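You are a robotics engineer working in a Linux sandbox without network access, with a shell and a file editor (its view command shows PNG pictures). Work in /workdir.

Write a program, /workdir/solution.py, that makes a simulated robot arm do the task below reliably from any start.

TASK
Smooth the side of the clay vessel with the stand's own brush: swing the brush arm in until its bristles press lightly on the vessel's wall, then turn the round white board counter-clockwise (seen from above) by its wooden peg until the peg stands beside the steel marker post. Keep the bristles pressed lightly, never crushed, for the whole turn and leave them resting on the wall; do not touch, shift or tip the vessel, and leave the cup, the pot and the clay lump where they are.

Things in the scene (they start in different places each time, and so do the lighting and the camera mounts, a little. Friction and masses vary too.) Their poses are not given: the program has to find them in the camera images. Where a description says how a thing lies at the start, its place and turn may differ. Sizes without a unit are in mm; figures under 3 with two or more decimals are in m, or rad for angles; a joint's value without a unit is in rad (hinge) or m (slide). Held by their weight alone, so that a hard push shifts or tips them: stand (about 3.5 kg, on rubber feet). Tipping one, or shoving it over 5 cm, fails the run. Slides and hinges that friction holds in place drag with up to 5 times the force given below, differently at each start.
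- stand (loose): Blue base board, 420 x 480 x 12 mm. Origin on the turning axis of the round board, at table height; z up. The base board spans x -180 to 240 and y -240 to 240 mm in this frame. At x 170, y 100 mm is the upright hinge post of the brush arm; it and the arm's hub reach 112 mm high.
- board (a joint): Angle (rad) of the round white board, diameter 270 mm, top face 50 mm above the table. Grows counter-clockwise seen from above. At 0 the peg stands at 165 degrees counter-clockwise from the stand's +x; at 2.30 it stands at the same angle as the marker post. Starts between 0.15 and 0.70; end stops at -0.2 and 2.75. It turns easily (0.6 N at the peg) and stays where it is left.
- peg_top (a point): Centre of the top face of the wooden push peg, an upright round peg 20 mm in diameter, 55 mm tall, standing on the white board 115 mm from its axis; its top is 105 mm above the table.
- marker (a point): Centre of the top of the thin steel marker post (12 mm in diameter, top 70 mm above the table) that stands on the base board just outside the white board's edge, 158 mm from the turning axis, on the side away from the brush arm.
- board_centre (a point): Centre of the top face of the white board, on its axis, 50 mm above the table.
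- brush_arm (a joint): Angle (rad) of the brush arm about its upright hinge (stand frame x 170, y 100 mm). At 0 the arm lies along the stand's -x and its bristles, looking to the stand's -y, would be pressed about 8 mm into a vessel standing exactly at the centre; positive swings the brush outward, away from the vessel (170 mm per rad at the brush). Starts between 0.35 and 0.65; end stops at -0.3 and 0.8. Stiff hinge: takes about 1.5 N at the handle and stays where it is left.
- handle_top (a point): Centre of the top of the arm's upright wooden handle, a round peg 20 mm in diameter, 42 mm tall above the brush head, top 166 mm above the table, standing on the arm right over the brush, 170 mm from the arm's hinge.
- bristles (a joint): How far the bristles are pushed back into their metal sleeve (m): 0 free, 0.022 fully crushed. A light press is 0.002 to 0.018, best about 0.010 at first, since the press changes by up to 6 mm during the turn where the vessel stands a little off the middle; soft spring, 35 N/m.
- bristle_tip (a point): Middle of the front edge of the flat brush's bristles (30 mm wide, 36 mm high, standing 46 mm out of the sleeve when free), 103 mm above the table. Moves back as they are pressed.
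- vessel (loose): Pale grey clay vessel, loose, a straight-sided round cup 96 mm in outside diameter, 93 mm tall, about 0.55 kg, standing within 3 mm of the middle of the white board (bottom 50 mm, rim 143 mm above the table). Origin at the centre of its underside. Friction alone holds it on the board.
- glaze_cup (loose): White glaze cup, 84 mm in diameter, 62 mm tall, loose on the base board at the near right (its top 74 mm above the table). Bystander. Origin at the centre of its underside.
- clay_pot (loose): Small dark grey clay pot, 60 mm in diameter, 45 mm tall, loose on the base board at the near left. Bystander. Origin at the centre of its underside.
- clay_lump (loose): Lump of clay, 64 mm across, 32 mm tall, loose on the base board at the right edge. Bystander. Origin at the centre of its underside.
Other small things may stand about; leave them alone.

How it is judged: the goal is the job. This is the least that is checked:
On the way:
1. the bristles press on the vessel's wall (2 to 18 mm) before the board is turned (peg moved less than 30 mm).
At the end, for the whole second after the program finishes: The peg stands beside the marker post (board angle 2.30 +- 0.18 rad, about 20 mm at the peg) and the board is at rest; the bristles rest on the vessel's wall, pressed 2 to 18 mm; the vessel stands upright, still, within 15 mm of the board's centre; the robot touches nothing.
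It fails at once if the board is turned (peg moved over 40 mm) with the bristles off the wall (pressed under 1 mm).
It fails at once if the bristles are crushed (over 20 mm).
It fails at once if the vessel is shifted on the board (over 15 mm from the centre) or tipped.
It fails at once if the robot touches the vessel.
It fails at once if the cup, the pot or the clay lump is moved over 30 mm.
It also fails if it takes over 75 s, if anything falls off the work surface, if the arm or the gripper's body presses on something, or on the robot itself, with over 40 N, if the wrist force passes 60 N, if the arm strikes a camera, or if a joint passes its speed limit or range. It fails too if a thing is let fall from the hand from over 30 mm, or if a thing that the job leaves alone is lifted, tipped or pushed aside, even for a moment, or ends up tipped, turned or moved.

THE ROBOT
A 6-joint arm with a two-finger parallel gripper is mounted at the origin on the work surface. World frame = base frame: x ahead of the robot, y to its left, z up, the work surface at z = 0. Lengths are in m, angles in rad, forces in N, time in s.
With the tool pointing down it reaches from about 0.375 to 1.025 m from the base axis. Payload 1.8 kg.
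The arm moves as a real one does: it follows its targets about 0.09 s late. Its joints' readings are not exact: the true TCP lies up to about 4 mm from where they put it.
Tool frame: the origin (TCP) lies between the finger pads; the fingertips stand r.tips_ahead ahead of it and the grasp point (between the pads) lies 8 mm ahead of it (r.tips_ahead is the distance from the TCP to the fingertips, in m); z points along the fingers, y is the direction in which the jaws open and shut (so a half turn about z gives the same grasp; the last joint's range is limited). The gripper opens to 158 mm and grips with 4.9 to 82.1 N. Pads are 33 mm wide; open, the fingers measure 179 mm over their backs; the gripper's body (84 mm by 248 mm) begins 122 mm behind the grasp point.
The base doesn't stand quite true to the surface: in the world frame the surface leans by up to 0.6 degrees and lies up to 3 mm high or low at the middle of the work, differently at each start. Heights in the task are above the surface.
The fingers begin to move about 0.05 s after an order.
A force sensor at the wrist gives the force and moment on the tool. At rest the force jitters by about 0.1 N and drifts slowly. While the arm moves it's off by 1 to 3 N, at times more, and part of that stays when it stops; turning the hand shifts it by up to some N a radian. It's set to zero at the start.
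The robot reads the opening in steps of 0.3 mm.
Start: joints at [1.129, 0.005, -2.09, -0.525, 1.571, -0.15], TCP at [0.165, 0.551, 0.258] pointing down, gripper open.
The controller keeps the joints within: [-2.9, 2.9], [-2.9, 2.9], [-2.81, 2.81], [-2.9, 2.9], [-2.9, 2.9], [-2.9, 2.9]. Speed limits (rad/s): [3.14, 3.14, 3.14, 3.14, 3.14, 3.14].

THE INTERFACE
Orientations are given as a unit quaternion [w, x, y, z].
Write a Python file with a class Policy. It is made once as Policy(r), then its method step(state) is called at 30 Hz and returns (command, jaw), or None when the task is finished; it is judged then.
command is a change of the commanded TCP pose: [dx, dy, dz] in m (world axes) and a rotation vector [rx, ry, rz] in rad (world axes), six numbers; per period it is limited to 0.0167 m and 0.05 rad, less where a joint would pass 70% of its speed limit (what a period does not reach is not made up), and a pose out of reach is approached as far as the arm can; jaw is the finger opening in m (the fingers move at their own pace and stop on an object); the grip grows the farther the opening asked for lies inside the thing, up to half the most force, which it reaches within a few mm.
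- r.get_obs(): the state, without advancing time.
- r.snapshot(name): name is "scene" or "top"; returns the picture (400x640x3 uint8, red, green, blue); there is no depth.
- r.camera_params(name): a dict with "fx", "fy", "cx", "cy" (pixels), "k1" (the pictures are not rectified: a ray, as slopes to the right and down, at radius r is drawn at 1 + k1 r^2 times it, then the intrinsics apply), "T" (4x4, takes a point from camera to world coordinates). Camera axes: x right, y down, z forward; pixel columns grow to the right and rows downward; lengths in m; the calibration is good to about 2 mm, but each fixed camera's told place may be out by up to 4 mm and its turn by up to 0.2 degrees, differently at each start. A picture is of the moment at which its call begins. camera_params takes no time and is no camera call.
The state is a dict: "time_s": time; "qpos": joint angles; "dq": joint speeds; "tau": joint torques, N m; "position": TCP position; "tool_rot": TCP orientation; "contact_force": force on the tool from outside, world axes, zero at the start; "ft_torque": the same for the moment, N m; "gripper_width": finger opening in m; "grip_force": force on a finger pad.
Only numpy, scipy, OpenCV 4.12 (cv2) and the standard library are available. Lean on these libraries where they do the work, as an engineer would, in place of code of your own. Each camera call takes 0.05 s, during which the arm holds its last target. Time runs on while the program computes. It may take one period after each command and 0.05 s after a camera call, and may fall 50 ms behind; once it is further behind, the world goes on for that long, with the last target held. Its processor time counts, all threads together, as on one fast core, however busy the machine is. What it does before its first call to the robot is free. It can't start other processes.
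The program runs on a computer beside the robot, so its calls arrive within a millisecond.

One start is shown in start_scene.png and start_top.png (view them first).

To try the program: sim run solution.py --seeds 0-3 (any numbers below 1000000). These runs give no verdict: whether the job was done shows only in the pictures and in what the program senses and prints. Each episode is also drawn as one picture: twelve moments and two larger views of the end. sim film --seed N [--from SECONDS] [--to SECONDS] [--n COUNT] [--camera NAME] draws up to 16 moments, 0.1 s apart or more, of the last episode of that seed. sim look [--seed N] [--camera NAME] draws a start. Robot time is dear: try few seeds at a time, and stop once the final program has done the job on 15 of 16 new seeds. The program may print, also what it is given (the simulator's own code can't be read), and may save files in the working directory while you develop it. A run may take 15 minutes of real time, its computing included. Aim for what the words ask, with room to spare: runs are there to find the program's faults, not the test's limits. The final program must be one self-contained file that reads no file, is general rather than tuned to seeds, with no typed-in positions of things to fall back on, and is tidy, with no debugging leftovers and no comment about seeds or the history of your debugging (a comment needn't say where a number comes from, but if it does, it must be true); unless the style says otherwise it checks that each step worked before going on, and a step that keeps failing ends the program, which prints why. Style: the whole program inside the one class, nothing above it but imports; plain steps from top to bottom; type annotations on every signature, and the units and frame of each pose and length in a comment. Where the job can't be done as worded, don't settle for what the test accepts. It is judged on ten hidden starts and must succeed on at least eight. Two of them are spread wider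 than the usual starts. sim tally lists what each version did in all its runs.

View /workdir/start_scene.png

View /workdir/start_top.png

```bash
cd /workdir; ls -la; sim --help; sim run --help; sim look --help; sim film --help; nproc; python3 -c "import cv2,scipy,numpy;print(cv2.__version__,scipy.__version__,numpy.__version__)"
```

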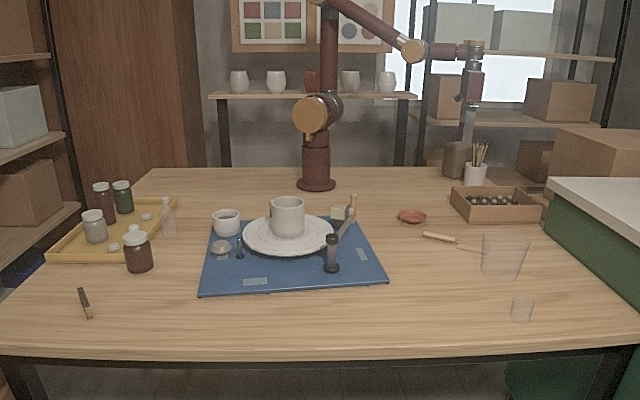

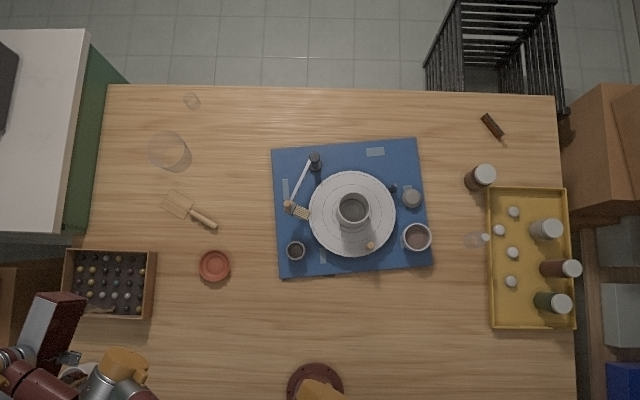

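```text
total 732
drwxr-xr-x  3 agent agent   4096 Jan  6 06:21 .
drwxr-xr-x 23 root  root    4096 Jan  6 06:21 ..
drwxr-xr-x  2 agent agent   4096 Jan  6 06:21 pics
-rw-r--r--  1 agent agent 390364 Jan  1  1970 start_scene.png
-rw-r--r--  1 agent agent 342023 Jan  1  1970 start_top.png
usage: sim [-h] {run,look,film,tally} ...

positional arguments:
  {run,look,film,tally}

options:
  -h, --help            show this help message and exit
usage: sim run [-h] [--seeds SEEDS] [--film] program

positional arguments:
  program

options:
  -h, --help     show this help message and exit
  --seeds SEEDS
  --film
usage: sim look [-h] [--seed SEED] [--camera CAMERA]

options:
  -h, --help       show this help message and exit
  --seed SEED
  --camera CAMERA
usage: sim film [-h] [--seed SEED] [--from START] [--to STOP] [--n N]
                [--camera CAMERA]

options:
  -h, --help       show this help message and exit
  --seed SEED
  --from START
  --to STOP
  --n N
  --camera CAMERA
4
4.12.0 1.16.1 2.3.5
```

```bash
cd /workdir; mkdir -p data; cat > grab.py <<'E'
import numpy as np, pickle, os, time
class Policy:
    def __init__(s,r):
        s.r=r
    def step(s,st):
        r=s.r
        d={n:[r.snapshot(n) for _ in range(3)] for n in('top','scene')}
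        d['cam']={n:r.camera_params(n) for n in('top','scene')}
        d['st']=st
        i=len(os.listdir('data'))
        pickle.dump(d,open(f'data/{i:02d}.pkl','wb'))
        if i==0: print(st,d['cam'],r.tips_ahead,[a for a in dir(r) if a[0]!='_'])
        return None
E
sim run grab.py --seeds 0; ls data pics
```

```text
seed 0: ran (1.6 s)
  peaks (forces smoothed over 0.04 s; joint_speed as a share of its limit): {'wrist_N': 0.1, 'joint_speed': 0.0}
  printed:
    {'time_s': 0.0, 'qpos': array([ 1.12951378,  0.00551713, -2.0904979 , -0.518296  ,  1.57088229,
           -0.15050883]), 'dq': array([-0.00257538, -0.00018926,  0.00058431, -0.00057341, -0.00464498,
            0.00015618]), 'tau': array([ 1.07283776e-03, -3.82403365e+01,  3.09729513e+01, -5.50821509e+00,
           -1.69932102e-02,  4.76485171e-03]), 'position': array([0.16394975, 0.54904941, 0.2560526 ]), 'tool_rot': array([ 0.00158954,  0.80208429,  0.59720081, -0.00307508]), 'contact_force': array([0., 0., 0.]), 'ft_torque': array([-2.88909522e-05, -4.06504928e-04,  2.45899059e-04]), 'grip_force': 0.0, 'gripper_width': 0.157824} {'top': {'fx': 395.91165857588896, 'fy': 395.91165857588896, 'cx': 321.50464740205393, 'cy': 203.4271131661143, 'k1': -0.05137727256627172, 'T': array([[-0.00588415, -0.9854686 ,  0.16975577,  0.34493678],
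           [-0.99997618,  0.00641102,  0.00255574, -0.03147115],
           [-0.00360691, -0.16973669, -0.98548285,  1.24636592],
           [ 0.        ,  0.        ,  0.        ,  1.        ]])}, 'scene': {'fx': 395.7755804091346, 'fy': 395.7755804091346, 'cx': 316.1600421439786, 'cy': 204.90838535926503, 'k1': -0.09622813792976188, 'T': array([[ 0.04554924,  0.40944537, -0.91119688,  1.56655796],
           [ 0.99890194, -0.00865807,  0.04604298, -0.06548142],
           [ 0.01096288, -0.91229355, -0.40939014,  0.58167082],
           [ 0.        ,  0.        ,  0.        ,  1.        ]])}} 0.019 ['PlanningError', 'camera_params', 'get_obs', 'snapshot', 'tips_ahead']
1 run
data:
00.pkl

pics:
```

```bash
cd /workdir; sim run grab.py --seeds 1-11 | grep -c ran; ls data pics; cat > mont.py <<'E'
import pickle,cv2,numpy as np,glob
def proj(c,P):
    P=np.atleast_2d(P);T=c['T'];q=(P-T[:3,3])@T[:3,:3];u=q[:,:2]/q[:,2:];u=u*(1+c['k1']*(u**2).sum(1,keepdims=True))
    return u*[c['fx'],c['fy']]+[c['cx'],c['cy']]
for n,box in(('top',(200,100,480,320)),('scene',(160,130,460,330))):
    ims=[]
    for f in sorted(glob.glob('data/*.pkl'))[:12]:
        d=pickle.load(open(f,'rb'));im=np.mean(d[n],0).astype(np.uint8)[box[1]:box[3],box[0]:box[2],::-1]
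        ims.append(cv2.resize(im,None,fx=1.7,fy=1.7,interpolation=cv2.INTER_CUBIC))
    cv2.imwrite(f'm_{n}.png',np.vstack([np.hstack(ims[i:i+4]) for i in(0,4,8)]))
d=pickle.load(open('data/00.pkl','rb'))
print(np.std(np.array(d['top'],float),0).mean())
cv2.imwrite('z.png',np.vstack([cv2.resize(np.mean(d['top'],0).astype(np.uint8)[120:290,250:460,::-1],None,fx=5,fy=5,interpolation=cv2.INTER_CUBIC),cv2.resize(np.mean(d['scene'],0).astype(np.uint8)[170:310,190:400,::-1],None,fx=5,fy=5,interpolation=cv2.INTER_CUBIC)]))
E
python3 mont.py
```

View /workdir/m_top.png

View /workdir/m_scene.png

View /workdir/z.png

```text
11
data:
00.pkl
01.pkl
02.pkl
03.pkl
04.pkl
05.pkl
06.pkl
07.pkl
08.pkl
09.pkl
10.pkl
11.pkl

pics:
1.3354344884204457
```

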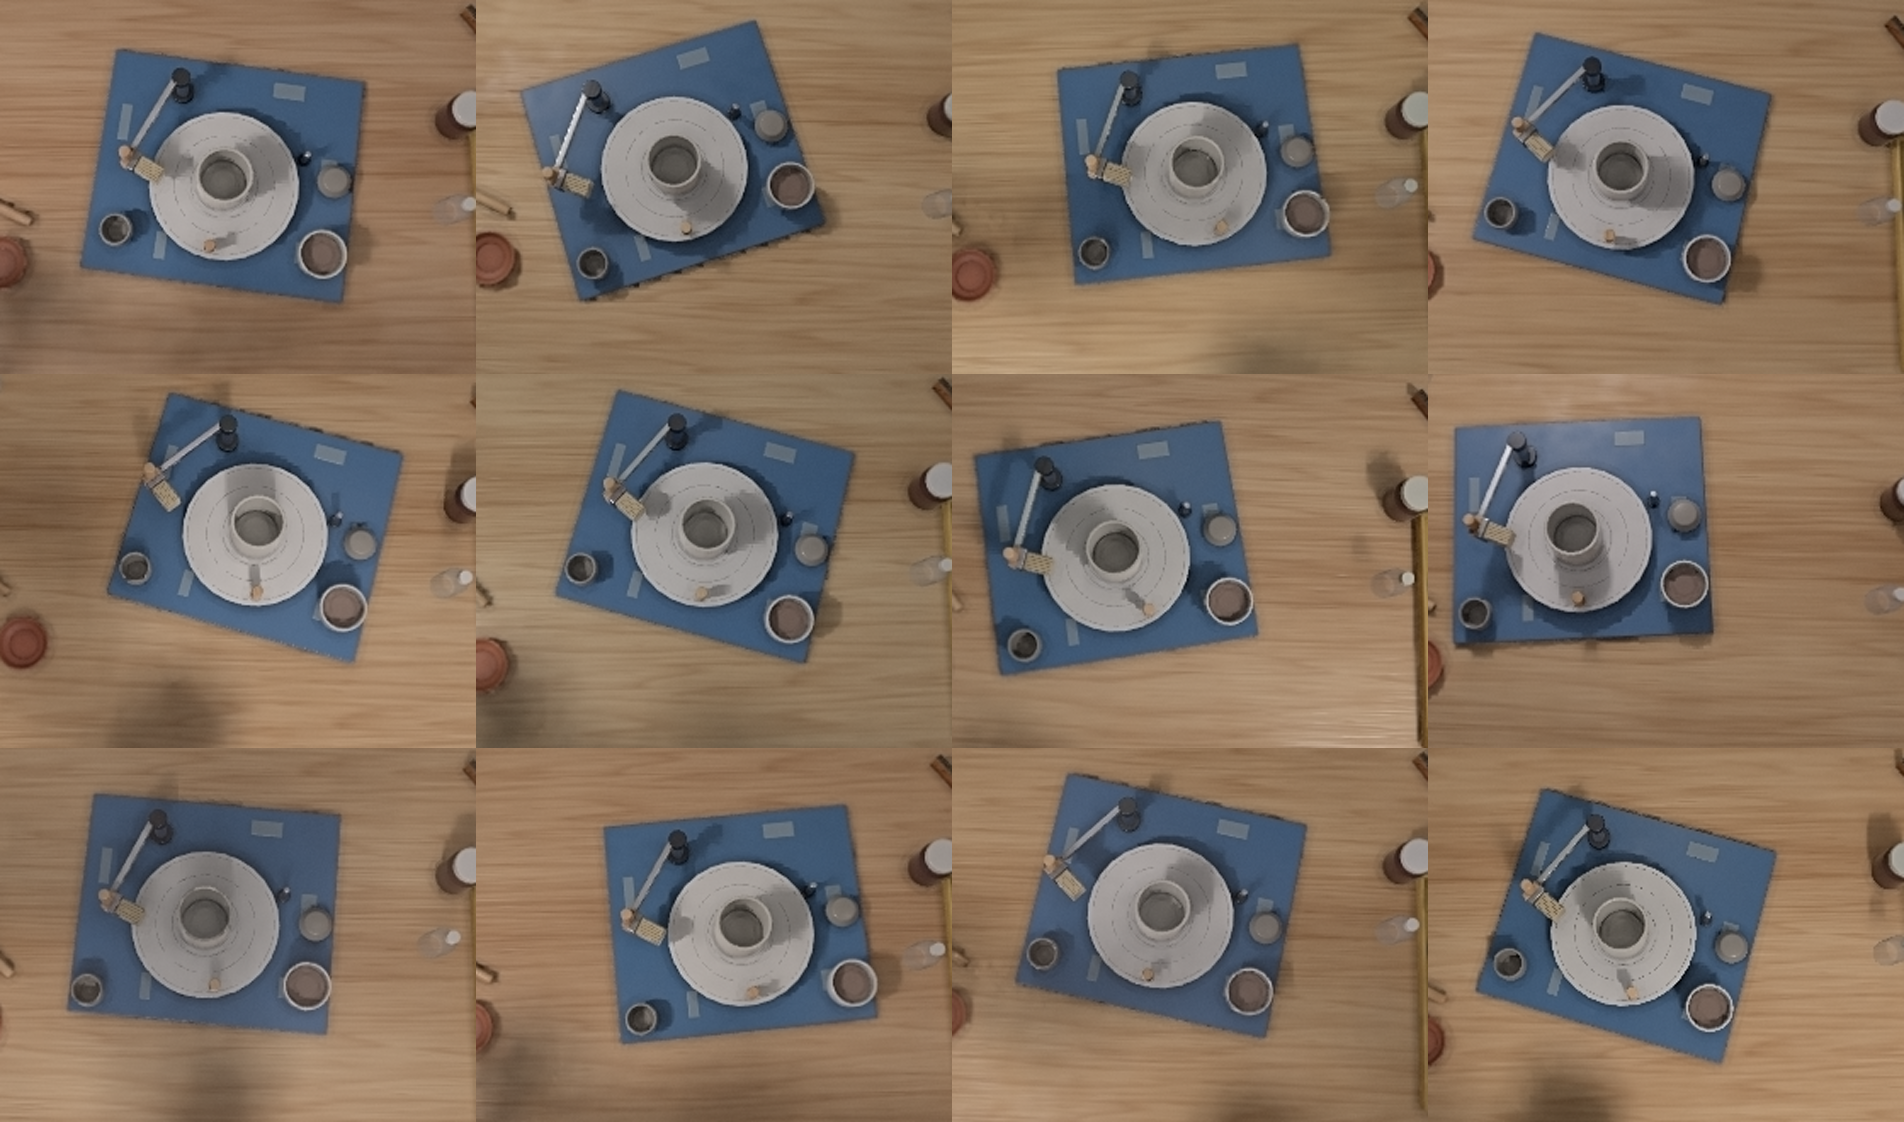

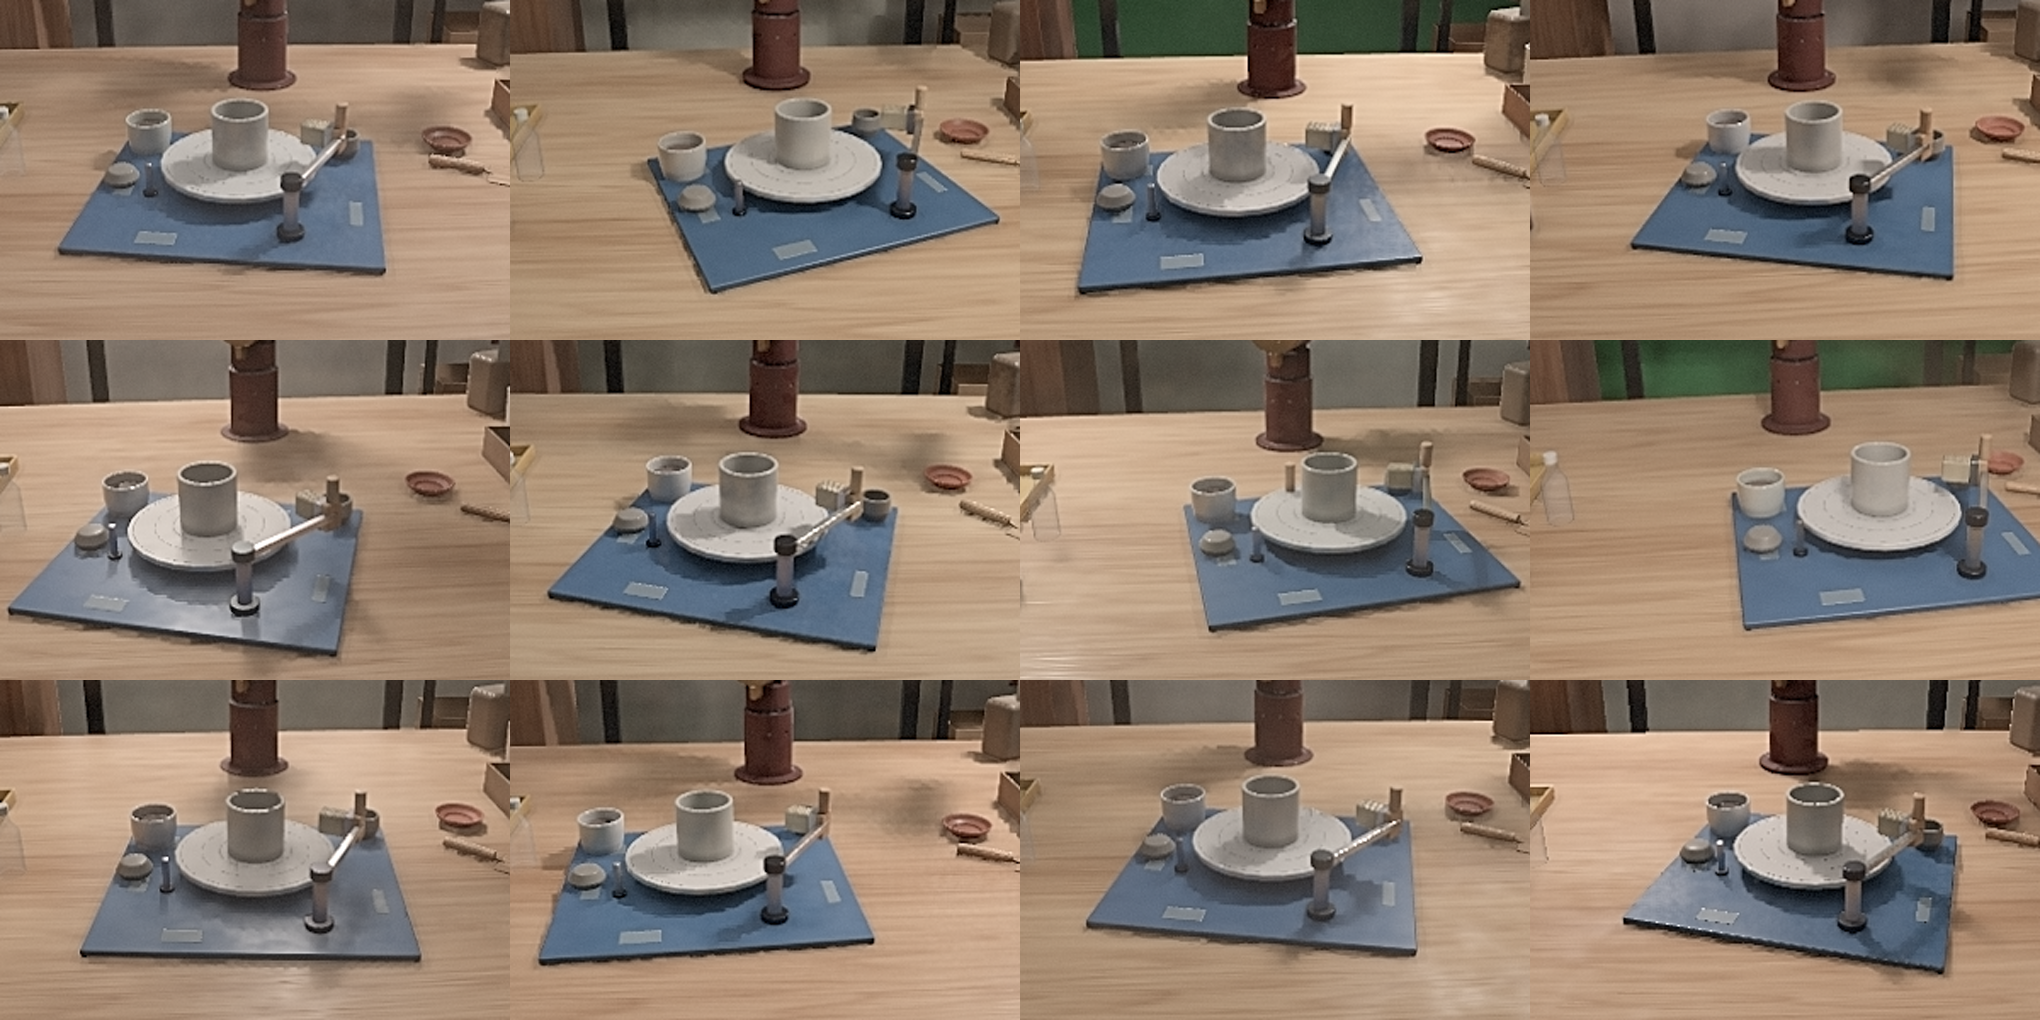

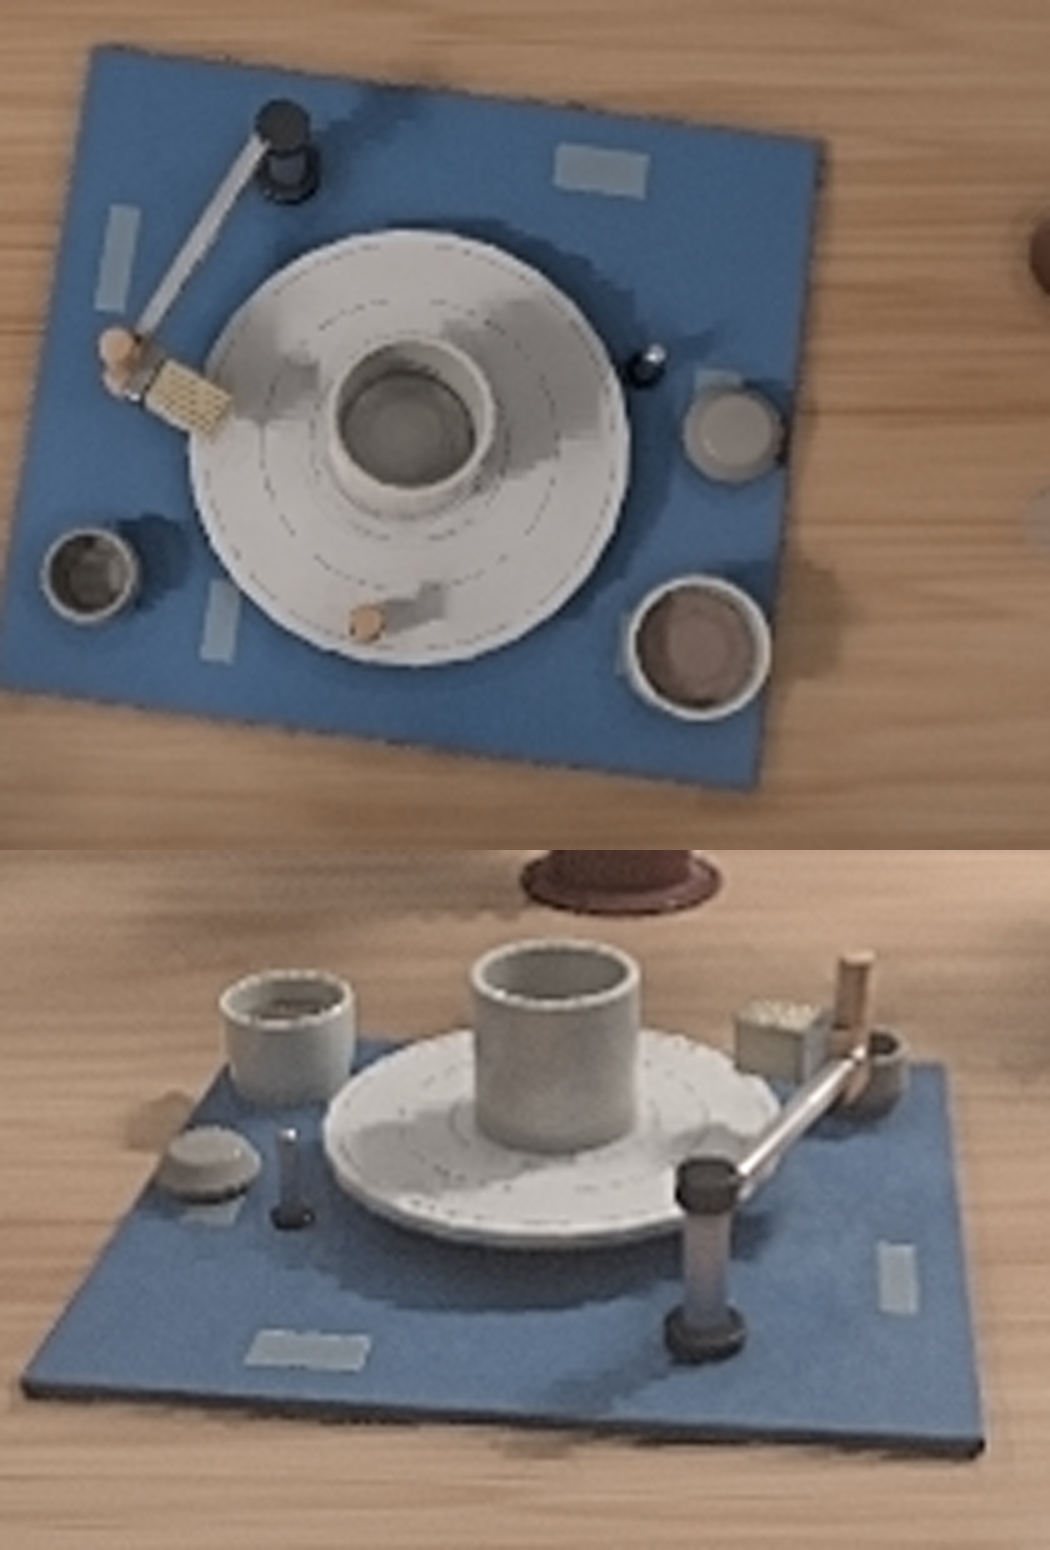

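```bash
cd /workdir; cat > solution.py <<'E'
from typing import Any, Callable, Generator, Optional

import cv2
import numpy as np
from scipy.ndimage import gaussian_filter1d, map_coordinates
from scipy.optimize import least_squares
from scipy.spatial.transform import Rotation


class Policy:
    """Press the stand's brush on the vessel, then turn the board by its peg.

    Lengths are in m, angles in rad, forces in N. "World" is the robot's base frame; "stand" has
    its origin on the board's axis. Heights are above the table. A hand pose is (x, y, z, heading)
    of the TCP in the world, fingers down, the heading being that of the tool's x axis.
    """

    Steps = Generator[tuple[np.ndarray, float], None, None]

    # The stand (m, stand frame).
    BASE_SIZE = (0.420, 0.480)
    BASE_MIDDLE_X = 0.030
    BASE_TOP = 0.012
    BOARD_RADIUS = 0.135
    BOARD_TOP = 0.050
    HINGE = np.array([0.170, 0.100])
    ARM_LENGTH = 0.170
    ARM_HEIGHT = 0.103
    HANDLE_FOOT = 0.124
    HANDLE_TOP = 0.166
    PEG_ORBIT = 0.115
    PEG_TOP = 0.105
    GRIP_DIAMETER = 0.020  # of the peg and of the handle
    VESSEL_RADIUS = 0.048
    VESSEL_RIM = 0.143
    BRISTLE_REACH = 0.060  # from the handle's axis to the free bristles' edge
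    PEG_BEARING = np.radians(165.0)  # rad from the stand's +x at board angle 0

    # The goal.
    BOARD_GOAL = 2.30  # rad
    PRESS_GOAL = 0.010  # m

    PERIOD = 1 / 30  # s

    def __init__(self, r: Any) -> None:
        self.r = r
        self.camera = r.camera_params("top")
        self.state = r.get_obs()
        self.steps = self.run()

    def take_picture(self) -> None:
        self.picture = np.mean([self.r.snapshot("top") for _ in range(3)], axis=0, dtype=np.float32)

    def sample(self, image: np.ndarray, xy: np.ndarray, z: float) -> np.ndarray:
        """Values of a one-channel top picture at world points xy (..., 2) at height z (m)."""
        c = self.camera
        ray = (np.insert(xy, 2, z, axis=-1) - c["T"][:3, 3]) @ c["T"][:3, :3]
        slope = ray[..., :2] / ray[..., 2:]
        slope *= 1 + c["k1"] * (slope**2).sum(-1, keepdims=True)
        pixel = [slope[..., 1] * c["fy"] + c["cy"], slope[..., 0] * c["fx"] + c["cx"]]
        return map_coordinates(image, pixel, order=1, mode="nearest")

    @staticmethod
    def unit(angle: Any) -> np.ndarray:
        return np.stack([np.cos(angle), np.sin(angle)], axis=-1)

    def warmth(self) -> np.ndarray:
        return (self.picture[..., 0] - self.picture[..., 2]) / (self.picture.sum(-1) + 1)

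    def fit_circle(self, image, guess, z, radius, span):
        rays = self.unit(np.linspace(0, 2 * np.pi, 120, endpoint=False))
        radii = radius + np.arange(-span, span, 0.00025)
        centre = guess
        for _ in range(2):
            profiles = self.sample(image, centre + rays[:, None] * radii[:, None], z)
            edge = centre + rays * radii[gaussian_filter1d(profiles, 4, order=1, mode="nearest").argmax(1), None]
            fit = least_squares(lambda p: np.linalg.norm(edge - p[:2], axis=1) - p[2], [*centre, radius], loss="cauchy", f_scale=0.0007)
            centre = fit.x[:2]
        return centre, fit.x[2], np.mean(abs(fit.fun) < 0.0015)

    def find_stand(self):
        cell = 0.002
        grid = np.stack(np.meshgrid(np.arange(0.1, 1.2, cell), np.arange(-0.6, 0.6, cell)), -1)
        blue = (self.sample(self.warmth(), grid, self.BASE_TOP) < -0.05).astype(np.uint8)
        blue = cv2.morphologyEx(blue, cv2.MORPH_OPEN, np.ones((3, 3)))
        blue = cv2.morphologyEx(blue, cv2.MORPH_CLOSE, np.ones((21, 21)))
        outlines = cv2.findContours(blue, cv2.RETR_EXTERNAL, cv2.CHAIN_APPROX_NONE)[0]
        middle, size, turn = cv2.minAreaRect(max(outlines, key=cv2.contourArea))
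        middle = grid[0, 0] + np.array(middle) * cell
        yaw = np.radians(turn) + (np.pi / 2 if size[0] > size[1] else 0)
        fits = []
        for y in (yaw, yaw - np.pi):
            guess = middle - self.BASE_MIDDLE_X * self.unit(y)
            fits.append((*self.fit_circle(-self.picture[..., 0], guess, self.BOARD_TOP, self.BOARD_RADIUS, 0.012), y, guess))
        self.centre, radius, share, yaw, guess = max(fits, key=lambda f: f[2])
        self.yaw = (yaw + np.pi) % (2 * np.pi) - np.pi
        return np.sort(size) * cell, radius, share, self.centre - guess

    def to_world(self, xy):
        return self.centre + xy @ np.array([self.unit(self.yaw), self.unit(self.yaw + np.pi / 2)])

    def handle_at(self, angle):
        return self.to_world(self.HINGE + self.ARM_LENGTH * self.unit(np.pi - angle))

    def peg_at(self, angle):
        return self.to_world(self.PEG_ORBIT * self.unit(self.PEG_BEARING + angle))

    def find_rod(self):
        angles = np.arange(0.15, 0.85, 0.002)
        along = np.linspace(0.03, 0.145, 40)[:, None]
        rod = self.HINGE + along * self.unit(np.pi - angles)[:, None]
        side = self.unit(np.pi / 2 - angles)[:, None]
        red = self.picture[..., 0]
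        cut = lambda offs: np.mean([self.sample(red, self.to_world(rod + o * side), self.ARM_HEIGHT) for o in offs], axis=0)
        score = (cut([-0.004, -0.002, 0, 0.002, 0.004]) - np.maximum(cut([-0.011]), cut([0.011]))).mean(1)
        return angles[score.argmax()], score.max()

    def find_wood(self, place, angles, top):
        wood = np.clip(self.warmth(), 0.04, 0.14)
        rays = self.unit(np.linspace(0, 2 * np.pi, 24, endpoint=False))
        ring = lambda rs: np.mean([self.sample(wood, place(angles)[:, None] + r * rays, top) for r in rs], axis=(0, 2))
        score = ring([0.004, 0.006, 0.008]) - ring([0.012, 0.014])
        return angles[score.argmax()], score.max()

    def run(self):
        yield
E
cat > off.py <<'E'
import pickle,glob,numpy as np,cv2,time
from solution import Policy
np.set_printoptions(precision=4,suppress=True)
class R:
    tips_ahead=.019
    def __init__(s,d): s.d=d
    def camera_params(s,n): return s.d['cam'][n]
    def get_obs(s): return s.d['st']
ims=[]
for f in sorted(glob.glob('data/*.pkl')):
    d=pickle.load(open(f,'rb'));p=Policy(R(d));p.picture=np.mean(d['top'],0,dtype=np.float32)
    t=time.time();o=p.find_stand()
    v=p.fit_circle(p.picture.mean(-1),p.centre,.143,.041,.007)
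    a=p.find_rod();h=p.find_wood(p.handle_at,np.arange(-.3,.8,.002),.166);g=p.find_wood(p.peg_at,np.arange(-.2,2.75,.004),.105)
    print(p.centre,'%.3f'%p.yaw,np.hstack(o),'v',np.hstack([v[0]-p.centre,v[1:]]),np.array([*a,*h,*g]),'%.2f'%(time.time()-t))
    row=[]
    for c,z in((p.handle_at(a[0]),.166),(p.peg_at(g[0]),.105),(v[0],.143)):
        G=np.stack(np.meshgrid(np.arange(-.06,.06,.0005),np.arange(-.06,.06,.0005)),-1)+c
        im=np.dstack([p.sample(p.picture[...,k],G,z) for k in(2,1,0)]).astype(np.uint8).copy()
        for r in((20,) if z!=.143 else(96,int(v[1]*2000))): cv2.circle(im,(120,120),r,(0,255,0),1)
        row.append(im)
    ims.append(np.vstack(row))
cv2.imwrite('z.png',np.vstack([np.hstack(ims[:6]),np.hstack(ims[6:12])]))
E
python3 off.py
```

View /workdir/z.png

```text
[ 0.5359 -0.0583] -0.142 [ 0.4161  0.476   0.1347  0.9583  0.     -0.0005] v [0.0018 0.0013 0.0421 0.9167] [ 0.482  48.3009  0.374   0.0605  0.18    0.0553] 0.36
[0.5451 0.0168] 0.322 [0.4181 0.4724 0.1344 1.     0.0004 0.0009] v [-0.0021 -0.0006  0.042   1.    ] [ 0.746  53.8327  0.612   0.042   0.164   0.0316] 0.23
[ 0.557  -0.0786] 0.091 [ 0.4127  0.473   0.1341  0.95    0.0006 -0.0004] v [ 0.0001 -0.0007  0.0419  1.    ] [ 0.522  44.7462  0.424   0.0574  0.556   0.0438] 0.21
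[ 0.5542 -0.002 ] -0.245 [ 0.4147  0.4768  0.1346  0.9583 -0.0001  0.0003] v [0.0005 0.0007 0.042  0.8833] [ 0.616  35.3827  0.478   0.0608  0.352   0.0534] 0.22
[ 0.588  -0.0966] -0.263 [ 0.4158  0.4742  0.1344  1.     -0.0004 -0.0001] v [ 0.001  -0.0003  0.042   1.    ] [ 0.73   42.6448  0.596   0.032   0.52    0.052 ] 0.22
[ 0.5723 -0.0651] -0.282 [ 0.4145  0.475   0.1341  0.9667  0.0005 -0.0004] v [-0.0017 -0.0006  0.0418  0.925 ] [ 0.526  40.1458  0.41    0.055   0.468   0.0359] 0.21
[0.5348 0.0439] 0.179 [ 0.4149  0.4748  0.1345  0.9667  0.0005 -0.0005] v [ 0.0019 -0.0005  0.042   0.9083] [ 0.482  52.9501  0.382   0.0455  0.64    0.0399] 0.23
[0.5678 0.1022] 0.067 [ 0.4161  0.475   0.1347  0.95    0.0015 -0.0002] v [-0.001   0.001   0.0422  1.    ] [ 0.51   51.3338  0.368   0.0534  0.304   0.0343] 0.22
[ 0.5567 -0.0256] -0.083 [ 0.4136  0.4727  0.1346  0.9583  0.0001 -0.    ] v [0.0028 0.0005 0.0424 0.9167] [ 0.484  41.5062  0.378   0.0439  0.496   0.0374] 0.22
[ 0.5411 -0.1269] 0.074 [0.4133 0.4749 0.1344 0.9917 0.0007 0.0005] v [0.0016 0.0027 0.0418 0.9333] [ 0.682  36.4146  0.58    0.0552  0.296   0.0504] 0.22
[ 0.5456 -0.0343] -0.196 [ 0.4129  0.4722  0.1343  0.9917 -0.0006 -0.    ] v [ 0.0005 -0.0018  0.042   0.9333] [ 0.722  36.856   0.57    0.0414  0.292   0.0493] 0.33
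[0.5328 0.0167] -0.287 [0.4134 0.4728 0.1341 0.9333 0.     0.0001] v [-0.0012  0.0026  0.042   1.    ] [ 0.504  43.4963  0.396   0.0532  0.68    0.0446] 0.30
```

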